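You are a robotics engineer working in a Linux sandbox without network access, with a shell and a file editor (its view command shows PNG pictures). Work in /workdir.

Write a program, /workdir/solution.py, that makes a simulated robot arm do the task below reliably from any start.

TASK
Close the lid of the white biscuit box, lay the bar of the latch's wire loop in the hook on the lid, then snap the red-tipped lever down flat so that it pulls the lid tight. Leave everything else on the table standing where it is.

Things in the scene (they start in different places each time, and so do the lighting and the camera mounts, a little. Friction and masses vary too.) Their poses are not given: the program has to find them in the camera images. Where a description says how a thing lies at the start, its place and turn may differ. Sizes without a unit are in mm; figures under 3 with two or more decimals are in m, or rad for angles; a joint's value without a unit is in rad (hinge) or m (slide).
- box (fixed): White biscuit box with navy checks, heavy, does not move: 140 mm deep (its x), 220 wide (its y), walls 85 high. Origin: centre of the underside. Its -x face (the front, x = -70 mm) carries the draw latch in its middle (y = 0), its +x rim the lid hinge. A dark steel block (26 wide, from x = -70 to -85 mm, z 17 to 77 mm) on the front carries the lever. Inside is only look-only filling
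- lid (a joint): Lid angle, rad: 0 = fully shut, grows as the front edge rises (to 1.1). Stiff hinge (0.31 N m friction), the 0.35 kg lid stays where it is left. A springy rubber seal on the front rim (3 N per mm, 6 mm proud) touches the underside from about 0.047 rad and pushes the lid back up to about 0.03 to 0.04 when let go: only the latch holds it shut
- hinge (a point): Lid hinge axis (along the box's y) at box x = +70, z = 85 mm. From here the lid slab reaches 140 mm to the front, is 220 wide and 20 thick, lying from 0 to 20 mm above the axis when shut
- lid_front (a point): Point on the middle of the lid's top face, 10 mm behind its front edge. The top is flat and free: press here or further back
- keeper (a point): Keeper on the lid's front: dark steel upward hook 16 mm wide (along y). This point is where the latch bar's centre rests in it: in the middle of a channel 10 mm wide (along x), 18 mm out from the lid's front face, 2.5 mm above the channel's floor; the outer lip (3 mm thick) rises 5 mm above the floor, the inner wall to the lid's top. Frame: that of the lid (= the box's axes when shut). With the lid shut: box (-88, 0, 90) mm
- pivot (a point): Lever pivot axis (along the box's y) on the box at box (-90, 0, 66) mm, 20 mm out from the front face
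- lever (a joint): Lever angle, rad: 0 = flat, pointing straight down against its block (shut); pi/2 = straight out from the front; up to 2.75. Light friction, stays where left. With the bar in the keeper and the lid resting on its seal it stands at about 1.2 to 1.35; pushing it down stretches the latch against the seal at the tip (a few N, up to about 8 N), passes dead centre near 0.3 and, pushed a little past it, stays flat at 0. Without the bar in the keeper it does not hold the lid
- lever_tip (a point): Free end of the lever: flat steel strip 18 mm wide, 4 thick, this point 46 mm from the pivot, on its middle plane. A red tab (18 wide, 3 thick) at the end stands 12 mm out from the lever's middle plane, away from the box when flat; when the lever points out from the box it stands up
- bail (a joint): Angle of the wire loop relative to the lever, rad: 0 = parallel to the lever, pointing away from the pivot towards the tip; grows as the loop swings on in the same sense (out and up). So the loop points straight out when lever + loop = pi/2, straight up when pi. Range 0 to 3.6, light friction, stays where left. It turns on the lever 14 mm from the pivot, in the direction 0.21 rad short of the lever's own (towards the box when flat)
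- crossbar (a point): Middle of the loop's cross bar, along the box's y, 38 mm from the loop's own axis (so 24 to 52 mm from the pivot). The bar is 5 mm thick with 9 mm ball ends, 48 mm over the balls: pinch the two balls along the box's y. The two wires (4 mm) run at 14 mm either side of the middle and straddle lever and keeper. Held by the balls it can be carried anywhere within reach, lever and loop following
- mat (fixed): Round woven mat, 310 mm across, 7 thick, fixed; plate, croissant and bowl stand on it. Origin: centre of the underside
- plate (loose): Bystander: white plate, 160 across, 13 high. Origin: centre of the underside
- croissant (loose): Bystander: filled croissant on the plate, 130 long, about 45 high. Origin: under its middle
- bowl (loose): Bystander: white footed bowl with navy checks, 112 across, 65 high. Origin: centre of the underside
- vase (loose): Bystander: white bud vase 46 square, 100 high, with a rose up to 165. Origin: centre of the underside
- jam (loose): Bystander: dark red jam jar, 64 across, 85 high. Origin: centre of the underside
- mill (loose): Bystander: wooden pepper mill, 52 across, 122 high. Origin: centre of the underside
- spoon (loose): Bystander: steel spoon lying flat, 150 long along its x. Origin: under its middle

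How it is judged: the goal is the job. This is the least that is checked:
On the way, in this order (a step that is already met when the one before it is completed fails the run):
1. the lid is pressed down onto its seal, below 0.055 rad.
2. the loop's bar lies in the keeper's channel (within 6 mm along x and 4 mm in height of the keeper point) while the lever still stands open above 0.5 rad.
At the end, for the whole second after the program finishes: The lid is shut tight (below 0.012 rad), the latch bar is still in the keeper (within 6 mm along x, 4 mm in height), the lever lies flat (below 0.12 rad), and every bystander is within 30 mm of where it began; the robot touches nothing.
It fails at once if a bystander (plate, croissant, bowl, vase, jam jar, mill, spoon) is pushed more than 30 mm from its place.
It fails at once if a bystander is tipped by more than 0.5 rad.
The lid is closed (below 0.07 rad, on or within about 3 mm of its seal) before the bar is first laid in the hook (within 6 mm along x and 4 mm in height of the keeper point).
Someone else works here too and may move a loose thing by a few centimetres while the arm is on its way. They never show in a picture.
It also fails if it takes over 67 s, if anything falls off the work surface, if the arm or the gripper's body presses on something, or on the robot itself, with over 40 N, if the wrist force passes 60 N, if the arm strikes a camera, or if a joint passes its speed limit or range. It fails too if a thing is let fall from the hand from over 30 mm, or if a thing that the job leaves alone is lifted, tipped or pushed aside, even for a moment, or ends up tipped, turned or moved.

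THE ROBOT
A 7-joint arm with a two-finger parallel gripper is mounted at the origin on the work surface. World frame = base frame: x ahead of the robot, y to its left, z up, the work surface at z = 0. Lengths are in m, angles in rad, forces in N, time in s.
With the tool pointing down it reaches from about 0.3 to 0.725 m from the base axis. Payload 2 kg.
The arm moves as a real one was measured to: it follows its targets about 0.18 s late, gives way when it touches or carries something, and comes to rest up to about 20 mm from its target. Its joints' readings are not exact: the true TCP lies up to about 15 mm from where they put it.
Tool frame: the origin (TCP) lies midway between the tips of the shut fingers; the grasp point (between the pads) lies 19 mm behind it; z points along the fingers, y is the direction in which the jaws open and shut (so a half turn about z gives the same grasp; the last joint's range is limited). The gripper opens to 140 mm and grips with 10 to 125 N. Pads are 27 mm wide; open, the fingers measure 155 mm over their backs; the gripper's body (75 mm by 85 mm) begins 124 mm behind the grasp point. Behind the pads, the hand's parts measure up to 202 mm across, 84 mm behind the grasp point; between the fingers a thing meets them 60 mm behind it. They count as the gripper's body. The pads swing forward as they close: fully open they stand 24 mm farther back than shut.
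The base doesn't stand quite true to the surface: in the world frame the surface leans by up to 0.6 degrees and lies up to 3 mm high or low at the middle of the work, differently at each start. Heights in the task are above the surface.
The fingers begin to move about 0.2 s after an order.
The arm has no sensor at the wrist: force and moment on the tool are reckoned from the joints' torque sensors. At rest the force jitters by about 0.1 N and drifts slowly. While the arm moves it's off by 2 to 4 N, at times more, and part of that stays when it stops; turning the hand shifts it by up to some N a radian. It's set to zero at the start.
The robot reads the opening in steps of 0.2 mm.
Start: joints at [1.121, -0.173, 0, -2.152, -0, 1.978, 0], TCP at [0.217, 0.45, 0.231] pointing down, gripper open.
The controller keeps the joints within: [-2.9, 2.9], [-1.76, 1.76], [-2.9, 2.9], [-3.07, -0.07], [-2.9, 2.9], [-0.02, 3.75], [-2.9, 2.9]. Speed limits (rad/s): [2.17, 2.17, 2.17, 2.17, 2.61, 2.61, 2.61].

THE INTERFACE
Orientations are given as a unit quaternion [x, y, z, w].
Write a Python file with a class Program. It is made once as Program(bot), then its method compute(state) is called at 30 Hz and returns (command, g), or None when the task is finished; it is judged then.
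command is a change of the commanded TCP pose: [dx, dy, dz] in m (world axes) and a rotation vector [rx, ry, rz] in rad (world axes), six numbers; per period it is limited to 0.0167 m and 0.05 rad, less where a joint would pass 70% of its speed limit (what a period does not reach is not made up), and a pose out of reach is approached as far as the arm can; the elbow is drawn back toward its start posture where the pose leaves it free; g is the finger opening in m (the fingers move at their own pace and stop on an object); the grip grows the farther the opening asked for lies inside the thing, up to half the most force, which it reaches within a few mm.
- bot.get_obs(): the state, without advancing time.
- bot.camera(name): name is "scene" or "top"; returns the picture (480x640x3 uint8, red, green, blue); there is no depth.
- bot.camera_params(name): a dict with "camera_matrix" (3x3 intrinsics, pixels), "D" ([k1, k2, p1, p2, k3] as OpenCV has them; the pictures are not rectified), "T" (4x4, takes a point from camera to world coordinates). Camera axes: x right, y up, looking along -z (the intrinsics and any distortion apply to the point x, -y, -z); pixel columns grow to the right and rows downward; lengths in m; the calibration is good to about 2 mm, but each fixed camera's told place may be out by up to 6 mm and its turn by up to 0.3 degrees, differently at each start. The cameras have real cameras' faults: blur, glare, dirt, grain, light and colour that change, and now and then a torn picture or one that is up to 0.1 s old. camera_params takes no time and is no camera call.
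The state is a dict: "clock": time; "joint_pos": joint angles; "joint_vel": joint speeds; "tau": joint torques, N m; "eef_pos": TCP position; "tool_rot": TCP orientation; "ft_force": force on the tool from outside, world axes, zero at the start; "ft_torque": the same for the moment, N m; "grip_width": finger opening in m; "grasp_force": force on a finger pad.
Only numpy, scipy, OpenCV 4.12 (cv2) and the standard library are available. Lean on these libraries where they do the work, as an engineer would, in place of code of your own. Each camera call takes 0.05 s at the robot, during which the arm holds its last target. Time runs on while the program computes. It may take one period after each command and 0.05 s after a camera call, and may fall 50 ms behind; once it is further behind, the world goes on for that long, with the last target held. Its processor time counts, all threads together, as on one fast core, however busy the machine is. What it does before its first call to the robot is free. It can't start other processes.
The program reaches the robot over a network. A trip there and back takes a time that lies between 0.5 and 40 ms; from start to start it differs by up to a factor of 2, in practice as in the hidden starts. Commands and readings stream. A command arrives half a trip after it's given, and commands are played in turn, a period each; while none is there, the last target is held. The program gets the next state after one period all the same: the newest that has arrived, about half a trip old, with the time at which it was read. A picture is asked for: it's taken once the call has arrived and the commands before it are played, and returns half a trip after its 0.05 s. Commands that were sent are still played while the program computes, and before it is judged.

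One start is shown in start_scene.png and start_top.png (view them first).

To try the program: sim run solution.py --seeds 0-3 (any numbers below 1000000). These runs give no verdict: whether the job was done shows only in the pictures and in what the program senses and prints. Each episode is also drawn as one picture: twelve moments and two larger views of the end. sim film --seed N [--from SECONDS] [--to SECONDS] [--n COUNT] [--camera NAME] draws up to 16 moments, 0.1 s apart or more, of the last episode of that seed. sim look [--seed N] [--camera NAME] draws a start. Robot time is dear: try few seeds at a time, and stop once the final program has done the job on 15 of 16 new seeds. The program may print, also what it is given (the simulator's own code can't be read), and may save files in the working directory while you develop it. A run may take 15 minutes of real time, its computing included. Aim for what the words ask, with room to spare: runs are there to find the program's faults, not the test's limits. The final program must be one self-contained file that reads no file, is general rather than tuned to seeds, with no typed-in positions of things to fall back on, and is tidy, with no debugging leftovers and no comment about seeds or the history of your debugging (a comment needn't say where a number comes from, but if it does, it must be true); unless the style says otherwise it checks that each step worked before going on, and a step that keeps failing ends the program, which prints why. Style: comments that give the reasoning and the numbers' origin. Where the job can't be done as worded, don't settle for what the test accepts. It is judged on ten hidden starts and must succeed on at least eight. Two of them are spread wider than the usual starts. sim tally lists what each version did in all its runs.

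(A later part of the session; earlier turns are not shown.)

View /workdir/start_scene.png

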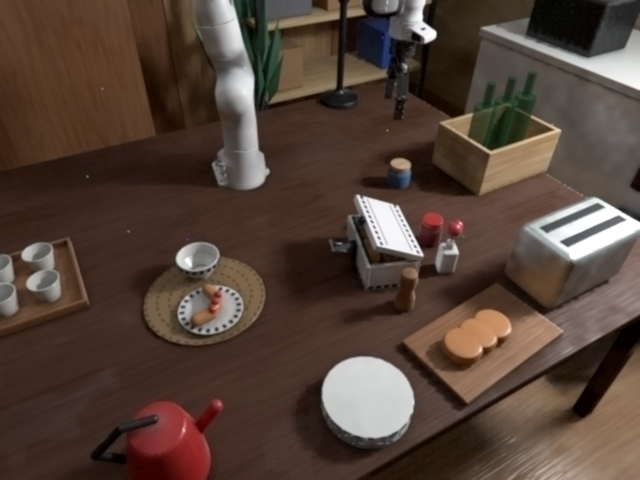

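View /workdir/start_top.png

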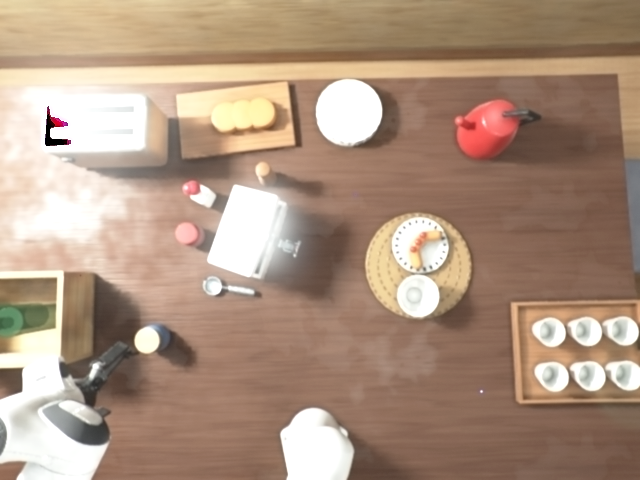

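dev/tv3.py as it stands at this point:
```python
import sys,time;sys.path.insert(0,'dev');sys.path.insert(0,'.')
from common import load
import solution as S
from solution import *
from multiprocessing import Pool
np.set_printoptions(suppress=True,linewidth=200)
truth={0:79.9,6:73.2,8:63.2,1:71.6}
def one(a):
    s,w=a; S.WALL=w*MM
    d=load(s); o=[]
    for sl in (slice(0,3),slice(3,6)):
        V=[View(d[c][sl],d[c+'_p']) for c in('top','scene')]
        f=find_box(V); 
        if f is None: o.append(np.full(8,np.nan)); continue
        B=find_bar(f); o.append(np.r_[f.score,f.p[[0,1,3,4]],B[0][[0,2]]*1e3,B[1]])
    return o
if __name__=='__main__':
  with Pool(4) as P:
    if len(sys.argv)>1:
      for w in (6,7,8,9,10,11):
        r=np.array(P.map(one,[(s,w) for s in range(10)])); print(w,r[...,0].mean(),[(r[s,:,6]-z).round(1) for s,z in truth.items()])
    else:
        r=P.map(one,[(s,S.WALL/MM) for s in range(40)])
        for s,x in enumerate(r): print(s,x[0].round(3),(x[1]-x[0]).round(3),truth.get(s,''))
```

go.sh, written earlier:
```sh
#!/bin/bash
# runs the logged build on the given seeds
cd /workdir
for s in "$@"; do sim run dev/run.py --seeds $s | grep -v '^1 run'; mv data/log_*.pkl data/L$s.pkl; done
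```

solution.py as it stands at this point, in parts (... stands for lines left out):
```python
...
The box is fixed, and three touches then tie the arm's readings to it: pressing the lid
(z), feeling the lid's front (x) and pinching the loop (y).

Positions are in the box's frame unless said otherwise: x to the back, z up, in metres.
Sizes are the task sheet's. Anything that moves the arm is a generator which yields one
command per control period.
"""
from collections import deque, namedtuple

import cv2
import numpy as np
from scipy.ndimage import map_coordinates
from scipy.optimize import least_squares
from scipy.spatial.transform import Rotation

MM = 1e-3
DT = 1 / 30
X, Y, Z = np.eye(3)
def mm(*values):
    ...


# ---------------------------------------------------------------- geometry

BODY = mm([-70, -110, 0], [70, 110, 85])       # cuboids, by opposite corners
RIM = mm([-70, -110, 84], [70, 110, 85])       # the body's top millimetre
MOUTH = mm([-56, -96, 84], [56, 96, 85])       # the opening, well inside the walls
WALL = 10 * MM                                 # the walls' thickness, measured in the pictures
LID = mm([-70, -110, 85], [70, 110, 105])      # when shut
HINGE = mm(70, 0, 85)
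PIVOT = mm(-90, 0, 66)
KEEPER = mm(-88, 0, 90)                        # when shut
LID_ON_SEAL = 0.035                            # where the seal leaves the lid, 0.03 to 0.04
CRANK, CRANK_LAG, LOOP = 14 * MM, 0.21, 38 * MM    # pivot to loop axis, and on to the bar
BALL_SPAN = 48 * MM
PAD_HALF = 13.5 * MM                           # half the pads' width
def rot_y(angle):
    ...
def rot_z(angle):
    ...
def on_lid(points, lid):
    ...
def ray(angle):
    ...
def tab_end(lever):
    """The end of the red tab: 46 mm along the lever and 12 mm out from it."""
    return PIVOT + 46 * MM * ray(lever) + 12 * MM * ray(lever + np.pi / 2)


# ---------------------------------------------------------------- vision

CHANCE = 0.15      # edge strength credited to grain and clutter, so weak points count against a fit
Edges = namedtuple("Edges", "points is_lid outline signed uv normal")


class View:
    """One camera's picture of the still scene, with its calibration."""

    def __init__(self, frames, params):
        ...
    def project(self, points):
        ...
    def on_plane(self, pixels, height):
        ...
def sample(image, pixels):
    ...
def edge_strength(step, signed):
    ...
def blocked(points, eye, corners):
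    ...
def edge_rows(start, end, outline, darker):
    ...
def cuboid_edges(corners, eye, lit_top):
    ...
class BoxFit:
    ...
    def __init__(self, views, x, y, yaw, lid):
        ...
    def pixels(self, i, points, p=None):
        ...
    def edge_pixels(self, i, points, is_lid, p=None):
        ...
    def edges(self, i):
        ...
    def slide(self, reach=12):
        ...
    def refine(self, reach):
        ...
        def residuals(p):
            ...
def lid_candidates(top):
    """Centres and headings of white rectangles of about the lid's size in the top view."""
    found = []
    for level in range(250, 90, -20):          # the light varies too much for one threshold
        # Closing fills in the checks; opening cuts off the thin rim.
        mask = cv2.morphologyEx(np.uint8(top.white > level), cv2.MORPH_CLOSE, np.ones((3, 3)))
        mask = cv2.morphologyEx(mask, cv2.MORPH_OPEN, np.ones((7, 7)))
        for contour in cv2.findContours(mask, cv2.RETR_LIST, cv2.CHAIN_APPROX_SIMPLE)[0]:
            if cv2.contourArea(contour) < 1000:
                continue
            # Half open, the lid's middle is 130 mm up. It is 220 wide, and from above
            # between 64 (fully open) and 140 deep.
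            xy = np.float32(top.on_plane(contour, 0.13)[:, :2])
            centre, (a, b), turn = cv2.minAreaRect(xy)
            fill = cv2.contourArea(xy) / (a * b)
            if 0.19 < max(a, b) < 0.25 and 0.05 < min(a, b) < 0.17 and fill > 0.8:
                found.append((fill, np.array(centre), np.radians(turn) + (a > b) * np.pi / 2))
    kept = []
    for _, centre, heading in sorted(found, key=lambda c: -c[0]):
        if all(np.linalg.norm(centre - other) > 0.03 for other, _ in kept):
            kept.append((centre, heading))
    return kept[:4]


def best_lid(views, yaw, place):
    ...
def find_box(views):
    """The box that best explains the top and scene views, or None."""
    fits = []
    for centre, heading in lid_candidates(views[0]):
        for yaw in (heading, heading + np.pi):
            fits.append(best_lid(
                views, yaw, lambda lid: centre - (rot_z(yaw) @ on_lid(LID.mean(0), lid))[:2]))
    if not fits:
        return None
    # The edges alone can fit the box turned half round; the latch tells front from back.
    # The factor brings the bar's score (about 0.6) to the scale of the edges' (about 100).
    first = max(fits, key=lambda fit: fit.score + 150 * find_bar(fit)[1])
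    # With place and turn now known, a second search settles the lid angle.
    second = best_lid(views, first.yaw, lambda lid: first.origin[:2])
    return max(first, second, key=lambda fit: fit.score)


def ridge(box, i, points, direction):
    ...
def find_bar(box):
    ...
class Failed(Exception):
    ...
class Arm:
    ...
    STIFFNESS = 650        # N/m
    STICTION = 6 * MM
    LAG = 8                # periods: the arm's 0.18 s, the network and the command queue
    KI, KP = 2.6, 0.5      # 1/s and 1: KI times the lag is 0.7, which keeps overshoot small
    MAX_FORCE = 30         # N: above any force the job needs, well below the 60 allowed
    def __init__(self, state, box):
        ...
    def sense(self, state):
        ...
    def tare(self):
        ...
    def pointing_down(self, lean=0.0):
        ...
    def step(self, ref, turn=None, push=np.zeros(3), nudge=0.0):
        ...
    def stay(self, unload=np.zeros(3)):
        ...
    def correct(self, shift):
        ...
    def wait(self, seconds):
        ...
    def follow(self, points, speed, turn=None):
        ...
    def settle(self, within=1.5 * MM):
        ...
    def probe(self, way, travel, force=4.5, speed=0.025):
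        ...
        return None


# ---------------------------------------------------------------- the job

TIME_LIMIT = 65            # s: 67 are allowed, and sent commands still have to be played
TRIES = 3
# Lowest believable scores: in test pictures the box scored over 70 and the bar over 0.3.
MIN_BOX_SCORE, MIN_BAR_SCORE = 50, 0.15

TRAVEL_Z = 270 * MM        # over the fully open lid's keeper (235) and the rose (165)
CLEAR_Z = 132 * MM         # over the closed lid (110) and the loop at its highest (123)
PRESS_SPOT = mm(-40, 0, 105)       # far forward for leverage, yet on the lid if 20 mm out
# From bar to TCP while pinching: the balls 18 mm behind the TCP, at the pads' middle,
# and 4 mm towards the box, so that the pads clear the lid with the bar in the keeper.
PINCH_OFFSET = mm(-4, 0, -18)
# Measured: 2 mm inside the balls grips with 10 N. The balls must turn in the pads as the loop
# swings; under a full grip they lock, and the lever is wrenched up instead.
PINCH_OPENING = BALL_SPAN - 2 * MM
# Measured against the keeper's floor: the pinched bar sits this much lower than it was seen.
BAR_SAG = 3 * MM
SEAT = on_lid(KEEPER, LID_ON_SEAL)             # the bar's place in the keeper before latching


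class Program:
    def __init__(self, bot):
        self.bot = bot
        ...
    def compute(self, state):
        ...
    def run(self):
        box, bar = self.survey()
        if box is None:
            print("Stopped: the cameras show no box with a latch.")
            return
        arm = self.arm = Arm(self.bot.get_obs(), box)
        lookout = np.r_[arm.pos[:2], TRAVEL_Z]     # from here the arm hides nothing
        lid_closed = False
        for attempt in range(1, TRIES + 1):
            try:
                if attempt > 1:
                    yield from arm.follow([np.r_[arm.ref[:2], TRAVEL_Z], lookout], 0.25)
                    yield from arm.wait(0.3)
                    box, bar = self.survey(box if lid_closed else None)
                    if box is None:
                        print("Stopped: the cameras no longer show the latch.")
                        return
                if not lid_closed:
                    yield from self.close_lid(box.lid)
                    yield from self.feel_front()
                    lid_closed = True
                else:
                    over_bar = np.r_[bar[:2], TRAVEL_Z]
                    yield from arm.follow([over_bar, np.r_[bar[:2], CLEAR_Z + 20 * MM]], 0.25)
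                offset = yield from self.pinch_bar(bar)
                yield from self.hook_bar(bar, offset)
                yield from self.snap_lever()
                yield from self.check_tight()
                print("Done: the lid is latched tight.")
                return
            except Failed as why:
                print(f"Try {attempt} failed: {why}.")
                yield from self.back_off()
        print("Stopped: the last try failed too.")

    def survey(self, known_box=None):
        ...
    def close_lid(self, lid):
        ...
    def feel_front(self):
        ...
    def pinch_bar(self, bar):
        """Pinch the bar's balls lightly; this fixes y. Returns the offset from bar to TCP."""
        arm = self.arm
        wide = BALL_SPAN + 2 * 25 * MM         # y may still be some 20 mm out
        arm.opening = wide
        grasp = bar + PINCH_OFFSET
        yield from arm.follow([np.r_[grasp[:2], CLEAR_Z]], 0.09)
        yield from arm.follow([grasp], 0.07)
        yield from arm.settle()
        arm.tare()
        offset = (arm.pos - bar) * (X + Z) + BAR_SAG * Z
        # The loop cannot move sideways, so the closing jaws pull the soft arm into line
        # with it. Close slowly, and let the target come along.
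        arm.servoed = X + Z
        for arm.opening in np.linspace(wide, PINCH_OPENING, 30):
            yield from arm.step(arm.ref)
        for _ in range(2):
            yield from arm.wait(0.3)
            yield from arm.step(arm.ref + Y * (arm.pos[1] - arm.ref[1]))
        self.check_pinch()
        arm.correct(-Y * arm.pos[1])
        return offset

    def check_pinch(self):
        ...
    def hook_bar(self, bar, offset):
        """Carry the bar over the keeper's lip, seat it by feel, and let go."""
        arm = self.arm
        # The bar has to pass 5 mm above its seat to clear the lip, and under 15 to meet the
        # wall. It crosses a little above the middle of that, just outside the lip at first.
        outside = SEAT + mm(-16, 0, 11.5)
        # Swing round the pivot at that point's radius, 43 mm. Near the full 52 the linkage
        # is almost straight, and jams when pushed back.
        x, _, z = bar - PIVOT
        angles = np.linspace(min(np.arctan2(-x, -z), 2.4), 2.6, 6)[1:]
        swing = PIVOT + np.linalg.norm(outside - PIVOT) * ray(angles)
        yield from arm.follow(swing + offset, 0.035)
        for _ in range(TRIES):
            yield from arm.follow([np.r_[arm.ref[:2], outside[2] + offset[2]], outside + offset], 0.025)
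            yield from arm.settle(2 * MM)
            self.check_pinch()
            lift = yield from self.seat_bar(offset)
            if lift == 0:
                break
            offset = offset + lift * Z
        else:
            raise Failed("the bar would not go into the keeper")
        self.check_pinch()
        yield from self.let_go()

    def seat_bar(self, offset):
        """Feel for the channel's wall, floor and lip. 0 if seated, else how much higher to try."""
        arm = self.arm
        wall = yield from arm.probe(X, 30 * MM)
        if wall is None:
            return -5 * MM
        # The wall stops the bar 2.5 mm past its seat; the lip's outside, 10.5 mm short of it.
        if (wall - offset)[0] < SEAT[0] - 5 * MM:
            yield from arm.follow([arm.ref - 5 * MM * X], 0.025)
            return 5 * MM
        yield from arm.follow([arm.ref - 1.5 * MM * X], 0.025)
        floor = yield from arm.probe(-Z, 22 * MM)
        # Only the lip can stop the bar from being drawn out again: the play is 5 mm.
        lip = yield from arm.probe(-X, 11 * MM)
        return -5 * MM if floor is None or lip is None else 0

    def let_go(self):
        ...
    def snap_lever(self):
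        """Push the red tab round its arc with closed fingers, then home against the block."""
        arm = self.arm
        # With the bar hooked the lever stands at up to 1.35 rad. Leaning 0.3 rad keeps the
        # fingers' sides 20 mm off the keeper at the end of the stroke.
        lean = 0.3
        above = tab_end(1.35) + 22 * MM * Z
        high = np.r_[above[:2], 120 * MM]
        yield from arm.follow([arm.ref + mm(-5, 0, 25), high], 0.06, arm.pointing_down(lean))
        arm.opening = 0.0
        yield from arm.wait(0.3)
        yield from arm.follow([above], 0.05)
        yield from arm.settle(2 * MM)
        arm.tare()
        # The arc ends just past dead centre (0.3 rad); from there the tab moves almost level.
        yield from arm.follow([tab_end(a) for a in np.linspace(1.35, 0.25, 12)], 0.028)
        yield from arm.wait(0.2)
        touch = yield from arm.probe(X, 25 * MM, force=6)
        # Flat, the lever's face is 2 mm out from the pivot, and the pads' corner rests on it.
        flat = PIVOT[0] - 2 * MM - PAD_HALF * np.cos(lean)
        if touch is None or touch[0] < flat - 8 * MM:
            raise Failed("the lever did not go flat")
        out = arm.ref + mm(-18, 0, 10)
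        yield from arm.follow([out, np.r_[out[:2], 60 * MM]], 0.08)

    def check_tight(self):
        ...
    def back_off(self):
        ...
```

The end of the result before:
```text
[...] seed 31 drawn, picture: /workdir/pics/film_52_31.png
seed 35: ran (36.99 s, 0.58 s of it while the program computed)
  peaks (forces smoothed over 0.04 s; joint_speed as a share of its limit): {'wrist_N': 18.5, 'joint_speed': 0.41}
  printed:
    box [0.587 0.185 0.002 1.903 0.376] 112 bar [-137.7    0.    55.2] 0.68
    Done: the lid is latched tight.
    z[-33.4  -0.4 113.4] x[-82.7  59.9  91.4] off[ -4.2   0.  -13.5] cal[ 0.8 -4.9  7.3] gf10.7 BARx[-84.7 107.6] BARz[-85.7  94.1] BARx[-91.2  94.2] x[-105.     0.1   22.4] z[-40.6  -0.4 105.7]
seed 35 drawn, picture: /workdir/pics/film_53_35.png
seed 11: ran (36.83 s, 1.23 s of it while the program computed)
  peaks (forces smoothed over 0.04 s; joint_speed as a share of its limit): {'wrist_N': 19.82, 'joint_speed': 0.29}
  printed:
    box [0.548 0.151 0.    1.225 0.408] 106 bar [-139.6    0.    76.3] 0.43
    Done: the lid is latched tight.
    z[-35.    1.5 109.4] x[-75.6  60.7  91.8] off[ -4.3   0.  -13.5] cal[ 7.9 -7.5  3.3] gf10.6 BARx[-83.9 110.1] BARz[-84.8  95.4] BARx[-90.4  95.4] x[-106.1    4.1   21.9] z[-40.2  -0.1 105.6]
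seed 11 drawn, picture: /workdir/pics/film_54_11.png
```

```bash
cd /workdir; python3 - <<'E'
s=open('solution.py').read()
def R(a,b):
    global s
    assert a in s,a
    s=s.replace(a,b)
R('''# Measured against the keeper's floor: the pinched bar sits this much lower than it was seen.
BAR_SAG = 3 * MM''','''# Measured against the keeper's wall and floor: on average the pinched bar sits this far from
# where it was seen.
BAR_SHIFT = mm(-2, 0, -3)''')
R("(arm.pos - bar) * (X + Z) + BAR_SAG * Z","(arm.pos - bar - BAR_SHIFT) * (X + Z)")
R('''the balls 18 mm behind the TCP, at the pads' middle,
# and 4 mm towards the box, so that the pads clear the lid with the bar in the keeper.''','''the balls 15 mm up the pads, and 4 mm off their middle
# towards the box, so that the pads clear the lid when the bar is in the keeper.''')
R("PINCH_OFFSET = mm(-4, 0, -18)","PINCH_OFFSET = mm(-4, 0, -15)")
R("grasp = bar + PINCH_OFFSET","grasp = bar + BAR_SHIFT + PINCH_OFFSET")
R("SEAT[0] - 5 * MM","SEAT[0] - 4 * MM")
R('''    for level in range(250, 90, -20):          # the light varies too much for one threshold
        # Closing fills in the checks; opening cuts off the thin rim.
''','''    # The light varies too much for one threshold. Closing fills in the checks. Opening cuts
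    # off the thin rim and, at the larger size, a white vase (17 px) that merges with the lid.
    for level, size in product(range(250, 60, -15), (7, 23)):
''')
R("cv2.MORPH_OPEN, np.ones((7, 7)))","cv2.MORPH_OPEN,\n                                cv2.getStructuringElement(cv2.MORPH_ELLIPSE, (size, size)))")
R("from collections import deque, namedtuple\n","from collections import deque, namedtuple\nfrom itertools import product\n")
R('''                else:
                    over_bar = np.r_[bar[:2], TRAVEL_Z]
                    yield from arm.follow([over_bar, np.r_[bar[:2], CLEAR_Z + 20 * MM]], 0.25)
                offset = yield from self.pinch_bar(bar)
                yield from self.hook_bar(bar, offset)
''','''                else:
                    yield from arm.follow([np.r_[bar[:2], z] for z in (TRAVEL_Z, CLEAR_Z)], 0.25)
                # A try that failed at the lever may have left the bar hooked.
                if attempt == 1 or np.linalg.norm(bar - SEAT) > 8 * MM:
                    offset = yield from self.pinch_bar(bar)
                    yield from self.hook_bar(bar, offset)
''')
R('''        yield from arm.follow([arm.ref + mm(-5, 0, 25), high]''','''        yield from arm.follow([arm.ref + mm(-5, 0, 25), high]''')
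open('solution.py','w').write(s)
E
export OMP_NUM_THREADS=1 OPENBLAS_NUM_THREADS=1; python3 dev/tv3.py | awk '{print}' | cut -c1-150
cat solution.py dev/logwrap.py > dev/base.py
cat dev/base.py - > dev/run.py <<'E'
_Q=Program
class Program(_Q):
    n=0
    def snap_lever(s):
        s.n+=1
        if s.n==1:
            yield from s.arm.follow([s.arm.ref+mm(0,0,50)],.1)
            raise Failed('injected at the lever')
        yield from _Q.snap_lever(s)
    def survey(s,k=None):
        if k: pickle.dump({**{c:[s.bot.camera(c) for _ in range(3)] for c in('top','scene')},'p':k.p},open('/workdir/data/again.pkl','wb'))
        return _Q.survey(s,k)
E
dev/go.sh 3
cat dev/base.py - > dev/run.py <<'E'
_Q=Program
class Program(_Q):
    def survey(s,k=None):
        b,bar=_Q.survey(s,k)
        return b,bar+(mm(0,0,30) if k is None else 0)
E
dev/go.sh 4
```

```text
0 [ 134.024    0.491    0.04     1.207    0.717 -134.294   86.29     0.684] [-4.324  0.     0.    -0.    -0.001  0.     0.     0.005] 79.9
1 [ 152.992    0.583    0.109    1.906    0.507 -134.773   74.928    0.417] [ 1.104 -0.     0.     0.001 -0.001  0.     0.     0.01 ] 71.6
2 [ 128.25     0.502   -0.011    1.27     0.599 -138.875   68.774    0.582] [15.257  0.001 -0.001 -0.003 -0.001 -0.358  1.233  0.002] 
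3 [ 105.32     0.54     0.136    1.636    0.381 -138.155   68.674    0.461] [-0.615 -0.     0.    -0.001  0.001  0.     0.    -0.004] 
4 [ 132.616    0.585    0.074    1.256    0.62  -136.18    74.015    0.46 ] [-6.114 -0.    -0.    -0.002  0.019  1.362 -1.201 -0.086] 
5 [ 129.962    0.546    0.025    1.413    0.356 -136.837   64.212    0.718] [-0.924 -0.     0.    -0.     0.001  0.426 -2.147  0.017] 
6 [ 127.13     0.524    0.155    1.483    0.79  -135.21    79.412    0.72 ] [ 0.936  0.    -0.    -0.002  0.006  0.     0.     0.015] 73.2
7 [ 146.238    0.561    0.178    1.37     0.474 -138.561   72.185    0.584] [-1.152  0.     0.    -0.     0.    -0.271  1.255  0.003] 
8 [ 159.803    0.569    0.108    1.798    0.775 -137.431   65.289    0.571] [-3.718 -0.    -0.     0.001  0.001  0.276  1.106 -0.006] 63.2
9 [ 134.198    0.539    0.107    1.777    0.688 -129.637   86.604    0.635] [ 6.497  0.001 -0.    -0.001 -0.002  0.192 -1.138 -0.01 ] 
10 [ 123.161    0.558    0.139    1.307    0.565 -137.971   66.411    0.606] [-0.376  0.     0.     0.    -0.     0.     0.    -0.006] 
11 [  94.82     0.548    0.151    1.223    0.406 -139.171   76.019    0.411] [14.518 -0.001  0.    -0.     0.002  0.     0.     0.01 ] 
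12 [ 151.778    0.556    0.21     1.336    0.499 -136.837   64.212    0.628] [-2.747  0.     0.     0.001  0.001  0.     0.    -0.003] 
13 [ 127.755    0.561    0.16     1.392    0.367 -135.522   85.708    0.678] [ 0.162  0.    -0.     0.    -0.     0.561 -0.343 -0.011] 
14 [ 145.566    0.543   -0.006    1.85     0.631 -135.17    76.059    0.743] [-0.473 -0.001  0.     0.001  0.006  0.     0.     0.006] 
15 [ 147.432    0.563    0.23     1.229    0.594 -135.937   64.296    0.763] [ 0.178  0.    -0.     0.     0.     0.     0.    -0.001] 
16 [ 151.9      0.563   -0.003    1.462    0.622 -135.254   63.321    0.682] [ 0.433 -0.     0.    -0.001 -0.001  0.     0.     0.004] 
17 [ 103.529    0.493    0.024    1.473    0.439 -138.718   66.465    0.55 ] [ 0.23  -0.001  0.002  0.002  0.025 -0.157  2.309  0.   ] 
18 [ 124.502    0.515    0.031    1.261    0.792 -136.18    74.015    0.613] [-3.724  0.    -0.    -0.     0.002  0.     0.    -0.002] 
19 [ 164.188    0.582    0.05     1.246    0.485 -133.324   82.263    0.62 ] [-0.497 -0.     0.    -0.     0.     0.     0.    -0.004] 
20 [ 121.605    0.526   -0.007    1.591    0.53  -138.33    53.968    0.632] [ 6.559 -0.001 -0.     0.    -0.002  0.     0.    -0.019] 
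21 [ 112.381    0.555    0.157    1.26     0.626 -135.522   85.708    0.64 ] [ 4.785 -0.    -0.    -0.    -0.     0.     0.     0.002] 
22 [ 146.679    0.573    0.006    1.688    0.549 -130.413   94.764    0.498] [ 1.271  0.     0.     0.    -0.001  0.     0.    -0.002] 
23 [ 158.712    0.57     0.032    1.28     0.648 -136.54    78.654    0.78 ] [-0.302 -0.     0.    -0.    -0.     0.     0.     0.001] 
24 [ 145.672    0.479    0.002    1.579    0.586 -135.541   81.878    0.599] [ 1.845 -0.001  0.     0.003  0.004  0.     0.    -0.001] 
25 [ 122.018    0.536    0.133    1.467    0.352 -134.758   70.719    0.627] [-2.063  0.    -0.     0.004 -0.005  0.459  1.044  0.019] 
26 [ 156.2      0.54     0.023    1.73     0.712 -134.818   72.814    0.63 ] [-0.66  -0.     0.    -0.    -0.     0.     0.     0.001] 
27 [  96.534    0.557    0.154    1.449    0.773 -139.526   71.269    0.553] [-2.862  0.     0.     0.001  0.001 -0.534  0.189 -0.002] 
28 [ 139.569    0.535    0.167    1.228    0.359 -136.639   72.972    0.733] [ 6.131 -0.001  0.    -0.001  0.003  0.     0.     0.002] 
29 [ 122.852    0.449    0.109    1.397    0.417 -136.202   56.557    0.564] [-0.734  0.    -0.    -0.     0.001  0.     0.     0.   ] 
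30 [ 177.88     0.554    0.02     1.647    0.703 -135.78    78.425    0.636] [ 1.477 -0.    -0.    -0.     0.001  0.     0.     0.002] 
31 [ 166.988    0.547    0.022    1.556    0.649 -135.204   49.937    0.643] [-0.824 -0.     0.     0.    -0.002 -0.72  -0.205  0.01 ] 
32 [ 139.061    0.507    0.15     1.441    0.654 -129.597   92.612    0.574] [-0.082 -0.    -0.    -0.002  0.003  0.698 -0.463  0.007] 
33 [ 127.67     0.595    0.149    1.384    0.603 -137.007   74.153    0.736] [ 8.608  0.    -0.    -0.001 -0.     0.826 -0.138  0.   ] 
34 [ 138.005    0.511    0.162    1.68     0.556 -132.896   85.589    0.432] [ 2.176 -0.     0.     0.001  0.     0.     0.     0.008] 
35 [ 113.349    0.587    0.185    1.903    0.378 -137.738   55.159    0.684] [-2.332  0.    -0.     0.001 -0.003  0.719  0.103  0.003] 
36 [ 137.858    0.554    0.149    1.496    0.648 -138.437   74.51     0.743] [-0.593 -0.     0.    -0.    -0.006  0.     0.     0.007] 
37 [ 142.66     0.574    0.059    1.727    0.496 -134.799   81.596    0.56 ] [ 0.518  0.     0.    -0.001  0.     0.     0.     0.002] 
38 [ 154.359    0.531   -0.025    1.677    0.9   -135.254   63.321    0.609] [-0.033 -0.     0.     0.     0.001  0.     0.     0.009] 
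39 [ 140.688    0.503    0.226    1.43     0.596 -139.41    73.643    0.736] [-0.567  0.    -0.    -0.003  0.001  0.     0.    -0.006] 
seed 3: ran (45.69 s, 2.62 s of it while the program computed)
  peaks (forces smoothed over 0.04 s; joint_speed as a share of its limit): {'wrist_N': 20.25, 'joint_speed': 0.37}
  printed:
    box [0.54  0.135 0.001 1.637 0.379] 105 bar [-138.2    0.    68.7] 0.46
    Try 1 failed: injected at the lever.
    box [0.54  0.135 0.001 1.637 0.379] 105 bar [-89.6   0.   98. ] 0.54
    Done: the lid is latched tight.
    z[-34.3  -0.2 110.1] x[-80.7  62.3  92.2] off[ -4.2  -0.  -13.5] cal[ 2.8 -6.   4. ] gf10.6 BARx[-85.5 107.9] BARz[-86.9  94.5] BARx[-91.8  94.5] x[-105.9   -0.1   22.8] z[-40.1  -1.2 106. ]
seed 3 drawn, picture: /workdir/pics/film_55_3.png
seed 4: ran (48.41 s, 1.67 s of it while the program computed)
  peaks (forces smoothed over 0.04 s; joint_speed as a share of its limit): {'wrist_N': 19.97, 'joint_speed': 0.29}
  printed:
    box [0.585 0.074 0.002 1.257 0.62 ] 129 bar [-136.2    0.    74. ] 0.46
    Try 1 failed: the bar is not between the pads.
    box [0.585 0.074 0.002 1.257 0.62 ] 129 bar [-135.7    0.    75. ] 0.73
    Done: the lid is latched tight.
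    z[-34.6   1.8 113.8] x[-81.8  61.5  92. ] off[ -3.5  -0.  -13.5] cal[  1.7 -10.2   7.7] gf10.5 BARx[-84.9 110.5] BARz[-86.2  97.5] BARx[-91.5  97.7] x[-106.1    1.7   22.9] z[-40.1  -0.7 105.8]
seed 4 drawn, picture: /workdir/pics/film_56_4.png
```

```bash
cd /workdir; python3 - <<'E'
s=open('solution.py').read()
def R(a,b):
    global s
    assert a in s,a
    s=s.replace(a,b)
R("the box scored over 70 and the bar over 0.3","the box scored over 90 and the bar over 0.35")
R("# Lowest believable scores: in test pictures","# Lowest believable scores: in sample pictures")
R("the edges' (about 100)","the edges' (about 130)")
R("measured in the pictures","fitted to sample pictures")
R('''            yield from arm.follow([np.r_[arm.ref[:2], outside[2] + offset[2]], outside + offset], 0.025)
''','''            goal = outside + offset
            yield from arm.follow([np.r_[arm.ref[:2], goal[2]], goal], 0.025)
''')
R("CHANCE = 0.15      # edge strength credited to grain and clutter, so weak points count against a fit","CHANCE = 0.15      # edge strength put down to grain and clutter: weaker points count against a fit")
R('''        for arm.opening in np.linspace(wide, PINCH_OPENING, 30):
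''','''        for opening in np.linspace(wide, PINCH_OPENING, 30):
            arm.opening = opening
''')
open('solution.py','w').write(s)
E
awk 'length>100' solution.py; sim run solution.py --seeds 1000-1003; sim run solution.py --seeds 1004-1007
```

```text
seed 1000: ran (37.08 s, 1.48 s of it while the program computed)
  peaks (forces smoothed over 0.04 s; joint_speed as a share of its limit): {'wrist_N': 18.99, 'joint_speed': 0.3}
  printed:
    Done: the lid is latched tight.
seed 1001: ran (36.03 s, 0.99 s of it while the program computed)
  peaks (forces smoothed over 0.04 s; joint_speed as a share of its limit): {'wrist_N': 19.73, 'joint_speed': 0.39}
  printed:
    Done: the lid is latched tight.
seed 1002: ran (36.56 s, 1.79 s of it while the program computed)
  peaks (forces smoothed over 0.04 s; joint_speed as a share of its limit): {'wrist_N': 18.61, 'joint_speed': 0.33}
  printed:
    Done: the lid is latched tight.
seed 1003: ran (34.88 s, 0.88 s of it while the program computed)
  peaks (forces smoothed over 0.04 s; joint_speed as a share of its limit): {'wrist_N': 17.93, 'joint_speed': 0.39}
  printed:
    Done: the lid is latched tight.
seed 1000 drawn, picture: /workdir/pics/film_60_1000.png
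seed 1001 drawn, picture: /workdir/pics/film_60_1001.png
seed 1002 drawn, picture: /workdir/pics/film_60_1002.png
seed 1003 drawn, picture: /workdir/pics/film_60_1003.png
4 run
seed 1004: ran (37.52 s, 2.21 s of it while the program computed)
  peaks (forces smoothed over 0.04 s; joint_speed as a share of its limit): {'wrist_N': 18.65, 'joint_speed': 0.33}
  printed:
    Done: the lid is latched tight.
seed 1005: ran (36.52 s, 1.72 s of it while the program computed)
  peaks (forces smoothed over 0.04 s; joint_speed as a share of its limit): {'wrist_N': 20.2, 'joint_speed': 0.37}
  printed:
    Done: the lid is latched tight.
seed 1006: ran (37.44 s, 1.66 s of it while the program computed)
  peaks (forces smoothed over 0.04 s; joint_speed as a share of its limit): {'wrist_N': 17.72, 'joint_speed': 0.31}
  printed:
    Done: the lid is latched tight.
seed 1007: ran (36.94 s, 1.95 s of it while the program computed)
  peaks (forces smoothed over 0.04 s; joint_speed as a share of its limit): {'wrist_N': 19.85, 'joint_speed': 0.29}
  printed:
    Done: the lid is latched tight.
seed 1004 drawn, picture: /workdir/pics/film_64_1004.png
seed 1005 drawn, picture: /workdir/pics/film_64_1005.png
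seed 1006 drawn, picture: /workdir/pics/film_64_1006.png
seed 1007 drawn, picture: /workdir/pics/film_64_1007.png
4 run
```

```bash
cd /workdir; sim run solution.py --seeds 1008-1011 | grep -v drawn; sim run solution.py --seeds 1012-1015 | grep -v drawn; python3 -c "
import cv2,glob,numpy as np
o=[];p=[]
for s in range(1000,1016):
    a=cv2.imread(glob.glob(f'pics/film_*_{s}.png')[0]); o.append(cv2.resize(a[835:985,840:1030],None,fx=2.6,fy=2.6,interpolation=cv2.INTER_CUBIC))
    b=a[675:,600:]; st=cv2.resize(a[:225,:300],(600,450),interpolation=cv2.INTER_CUBIC)
    p.append(np.hstack([st[140:330,130:470],b[140:330,130:470]]))
cv2.imwrite('z.png',np.vstack([np.hstack(o[4*k:4*k+4]) for k in range(4)]))
p+=[p[0]*0]*2
cv2.imwrite('m1.png',np.vstack([np.hstack(p[3*k:3*k+3]) for k in range(6)]))"
```

View /workdir/z.png

View /workdir/m1.png

```text
seed 1008: ran (35.24 s, 0.7 s of it while the program computed)
  peaks (forces smoothed over 0.04 s; joint_speed as a share of its limit): {'wrist_N': 18.39, 'joint_speed': 0.45}
  printed:
    Done: the lid is latched tight.
seed 1009: ran (36.74 s, 1.72 s of it while the program computed)
  peaks (forces smoothed over 0.04 s; joint_speed as a share of its limit): {'wrist_N': 18.44, 'joint_speed': 0.31}
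  printed:
    Done: the lid is latched tight.
seed 1010: ran (36.18 s, 0.64 s of it while the program computed)
  peaks (forces smoothed over 0.04 s; joint_speed as a share of its limit): {'wrist_N': 17.11, 'joint_speed': 0.42}
  printed:
    Done: the lid is latched tight.
seed 1011: ran (40.91 s, 1.6 s of it while the program computed)
  peaks (forces smoothed over 0.04 s; joint_speed as a share of its limit): {'wrist_N': 18.47, 'joint_speed': 0.28}
  printed:
    Done: the lid is latched tight.
4 run
seed 1012: ran (35.48 s, 1.31 s of it while the program computed)
  peaks (forces smoothed over 0.04 s; joint_speed as a share of its limit): {'wrist_N': 18.36, 'joint_speed': 0.41}
  printed:
    Done: the lid is latched tight.
seed 1013: ran (37.3 s, 1.52 s of it while the program computed)
  peaks (forces smoothed over 0.04 s; joint_speed as a share of its limit): {'wrist_N': 19.16, 'joint_speed': 0.33}
  printed:
    Done: the lid is latched tight.
seed 1014: ran (38.18 s, 2.13 s of it while the program computed)
  peaks (forces smoothed over 0.04 s; joint_speed as a share of its limit): {'wrist_N': 19.49, 'joint_speed': 0.42}
  printed:
    Done: the lid is latched tight.
seed 1015: ran (38.91 s, 3.35 s of it while the program computed)
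  peaks (forces smoothed over 0.04 s; joint_speed as a share of its limit): {'wrist_N': 19.49, 'joint_speed': 0.29}
  printed:
    Done: the lid is latched tight.
4 run
```

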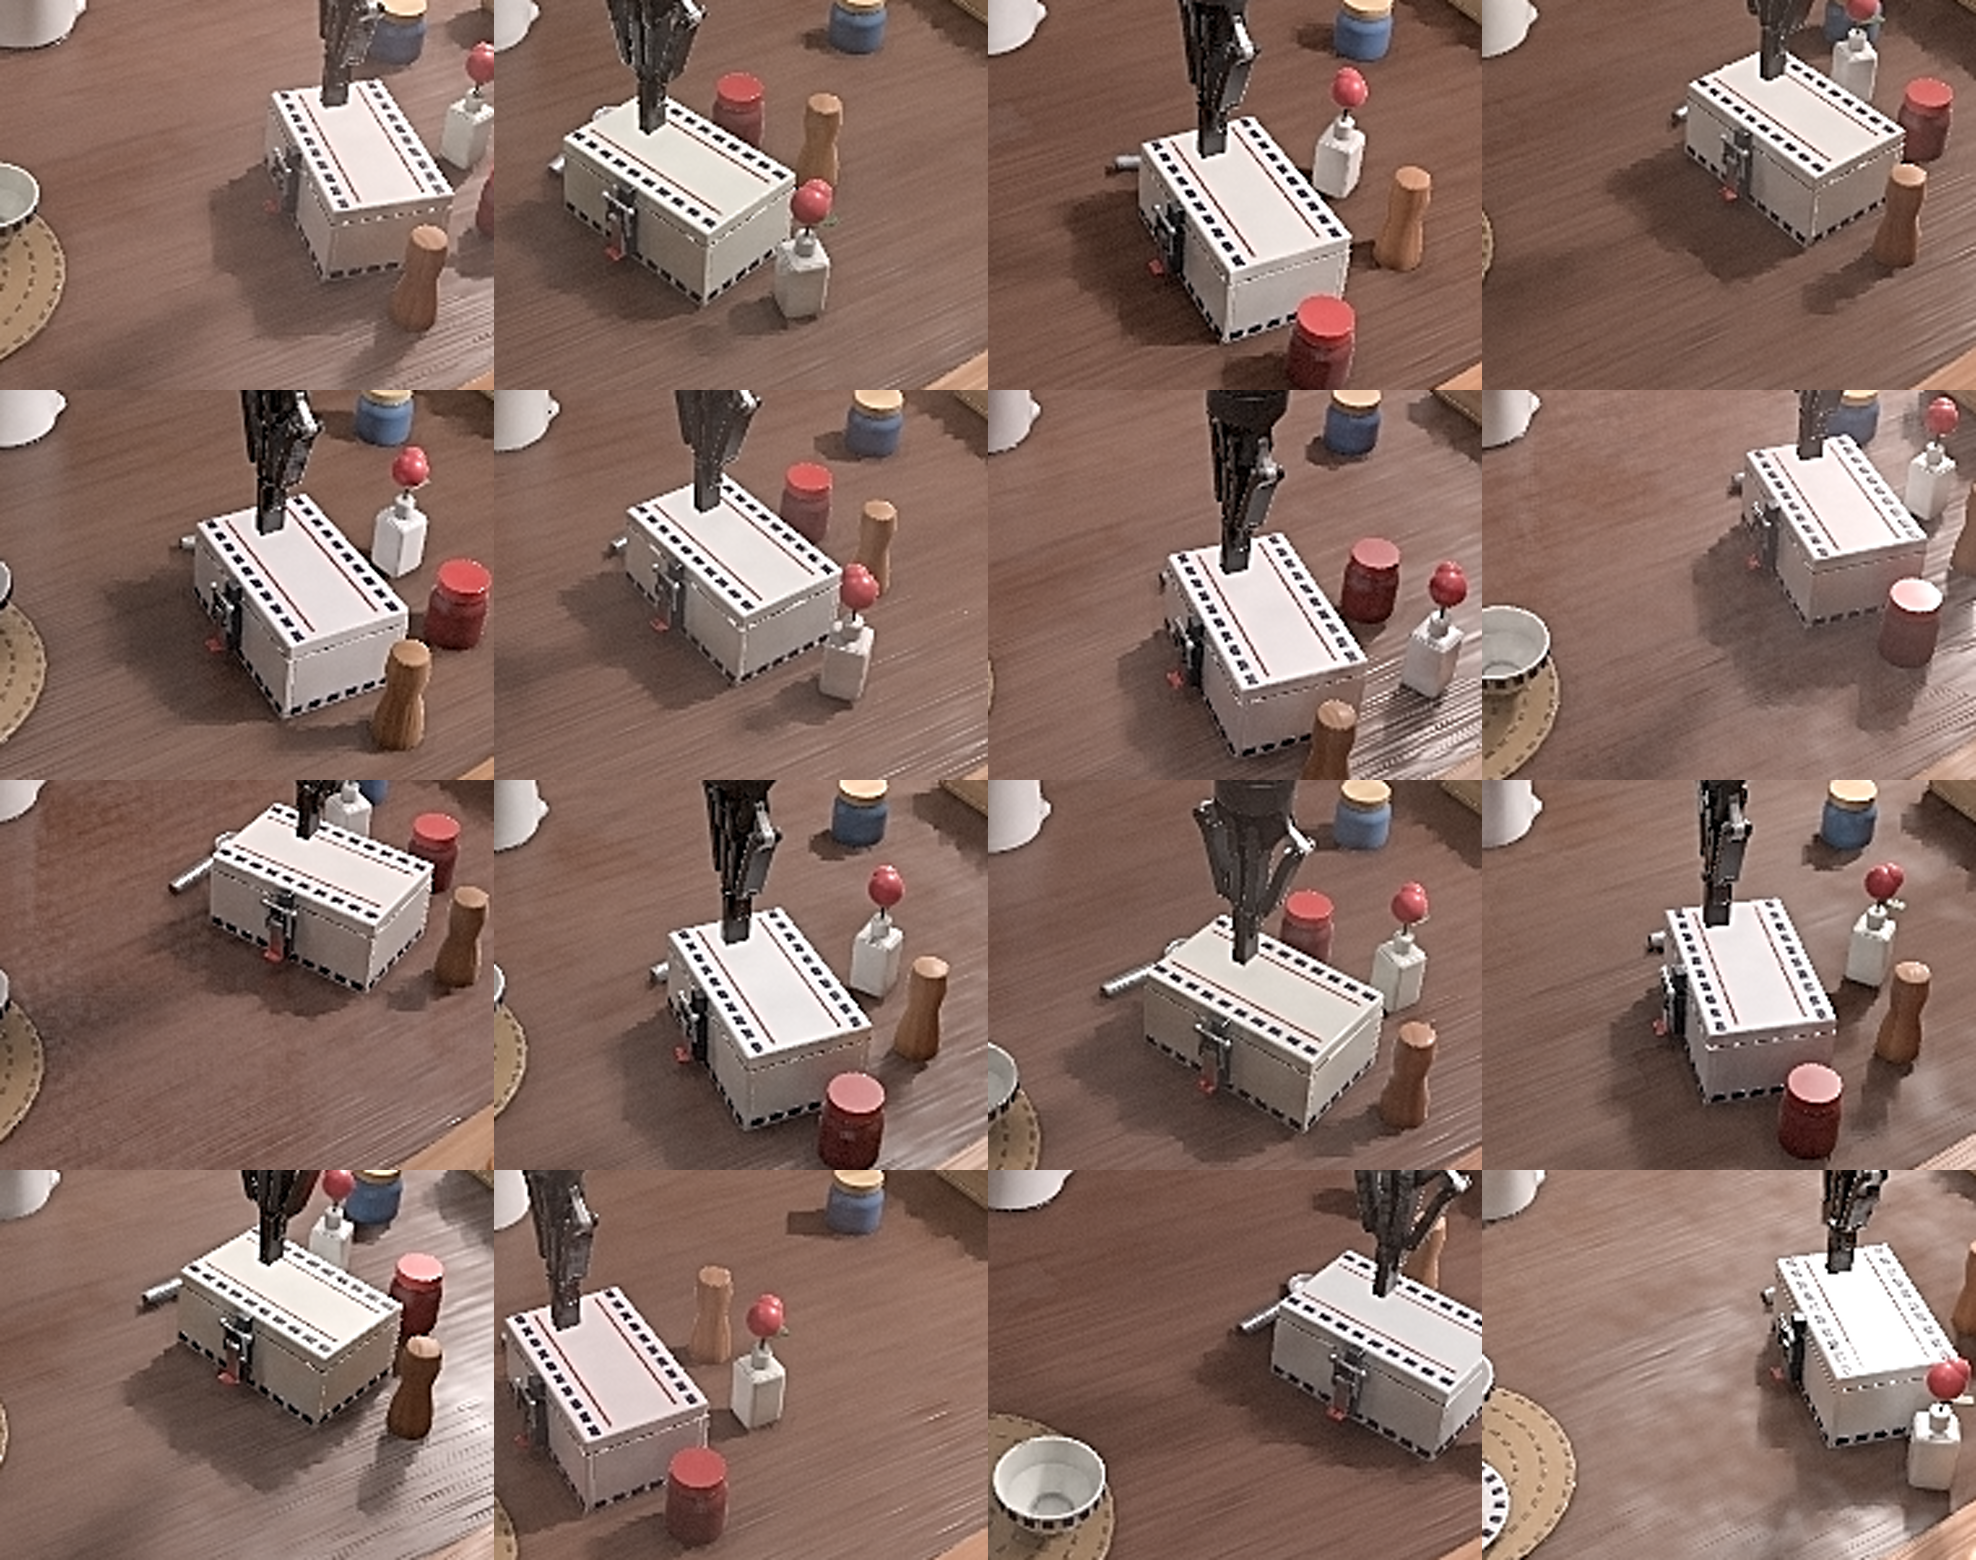

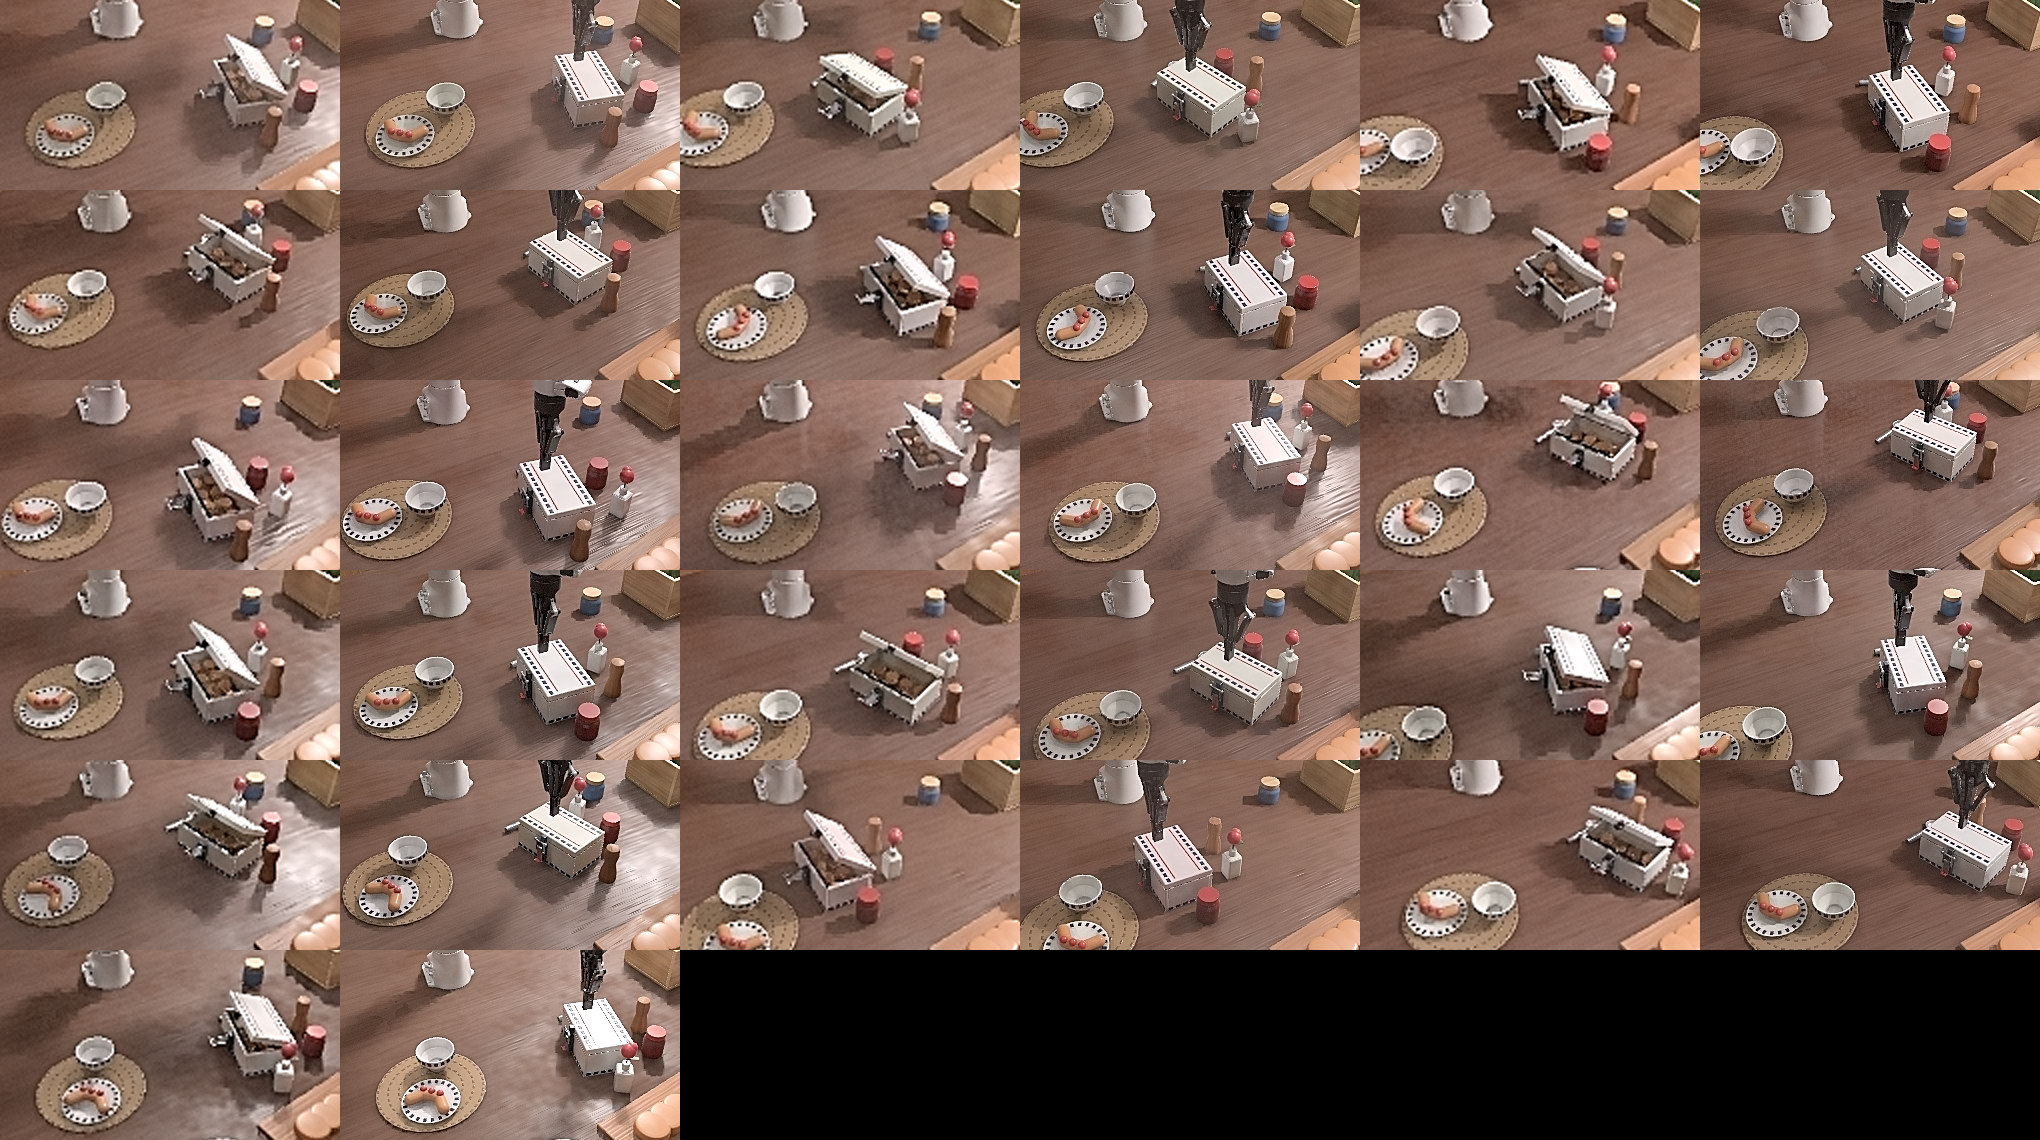

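```bash
cd /workdir; sim tally | tail -15; grep -n -i -E "seed|pickle|open\(|debug" solution.py; wc -l solution.py
```

```text
version 1, dev/cap.py: 2 runs, on seeds 0-1; peak wrist force 0 N, highest fall 0 mm, largest shift of a thing to be left alone 0 mm
version 2, dev/cap.py: 40 runs, on seeds 0-39; peak wrist force 0 N, highest fall 0 mm, largest shift of a thing to be left alone 0 mm
version 3, dev/run1.py: 1 runs, on seeds 1; peak wrist force 20 N, highest fall 0 mm, largest shift of a thing to be left alone 0 mm
version 4, dev/run.py: 1 runs, on seeds 1; peak wrist force 19 N, highest fall 0 mm, largest shift of a thing to be left alone 0 mm
version 5, dev/run.py: 1 runs, on seeds 1; peak wrist force 19 N, highest fall 0 mm, largest shift of a thing to be left alone 0 mm
version 6, dev/run.py: 3 runs, on seeds 0,6,8; peak wrist force 20 N, highest fall 0 mm, largest shift of a thing to be left alone 0 mm
version 7, dev/run.py: 6 runs, on seeds 9,11,22,29,31,35; peak wrist force 20 N, highest fall 0 mm, largest shift of a thing to be left alone 0 mm
version 8, dev/run.py: 1 runs, on seeds 3; peak wrist force 20 N, highest fall 0 mm, largest shift of a thing to be left alone 0 mm
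version 9, dev/run.py: 1 runs, on seeds 4; peak wrist force 20 N, highest fall 0 mm, largest shift of a thing to be left alone 0 mm
version 10, solution.py as it stands: 16 runs, on seeds 1000-1015; peak wrist force 20 N, highest fall 0 mm, largest shift of a thing to be left alone 0 mm
699 solution.py
```

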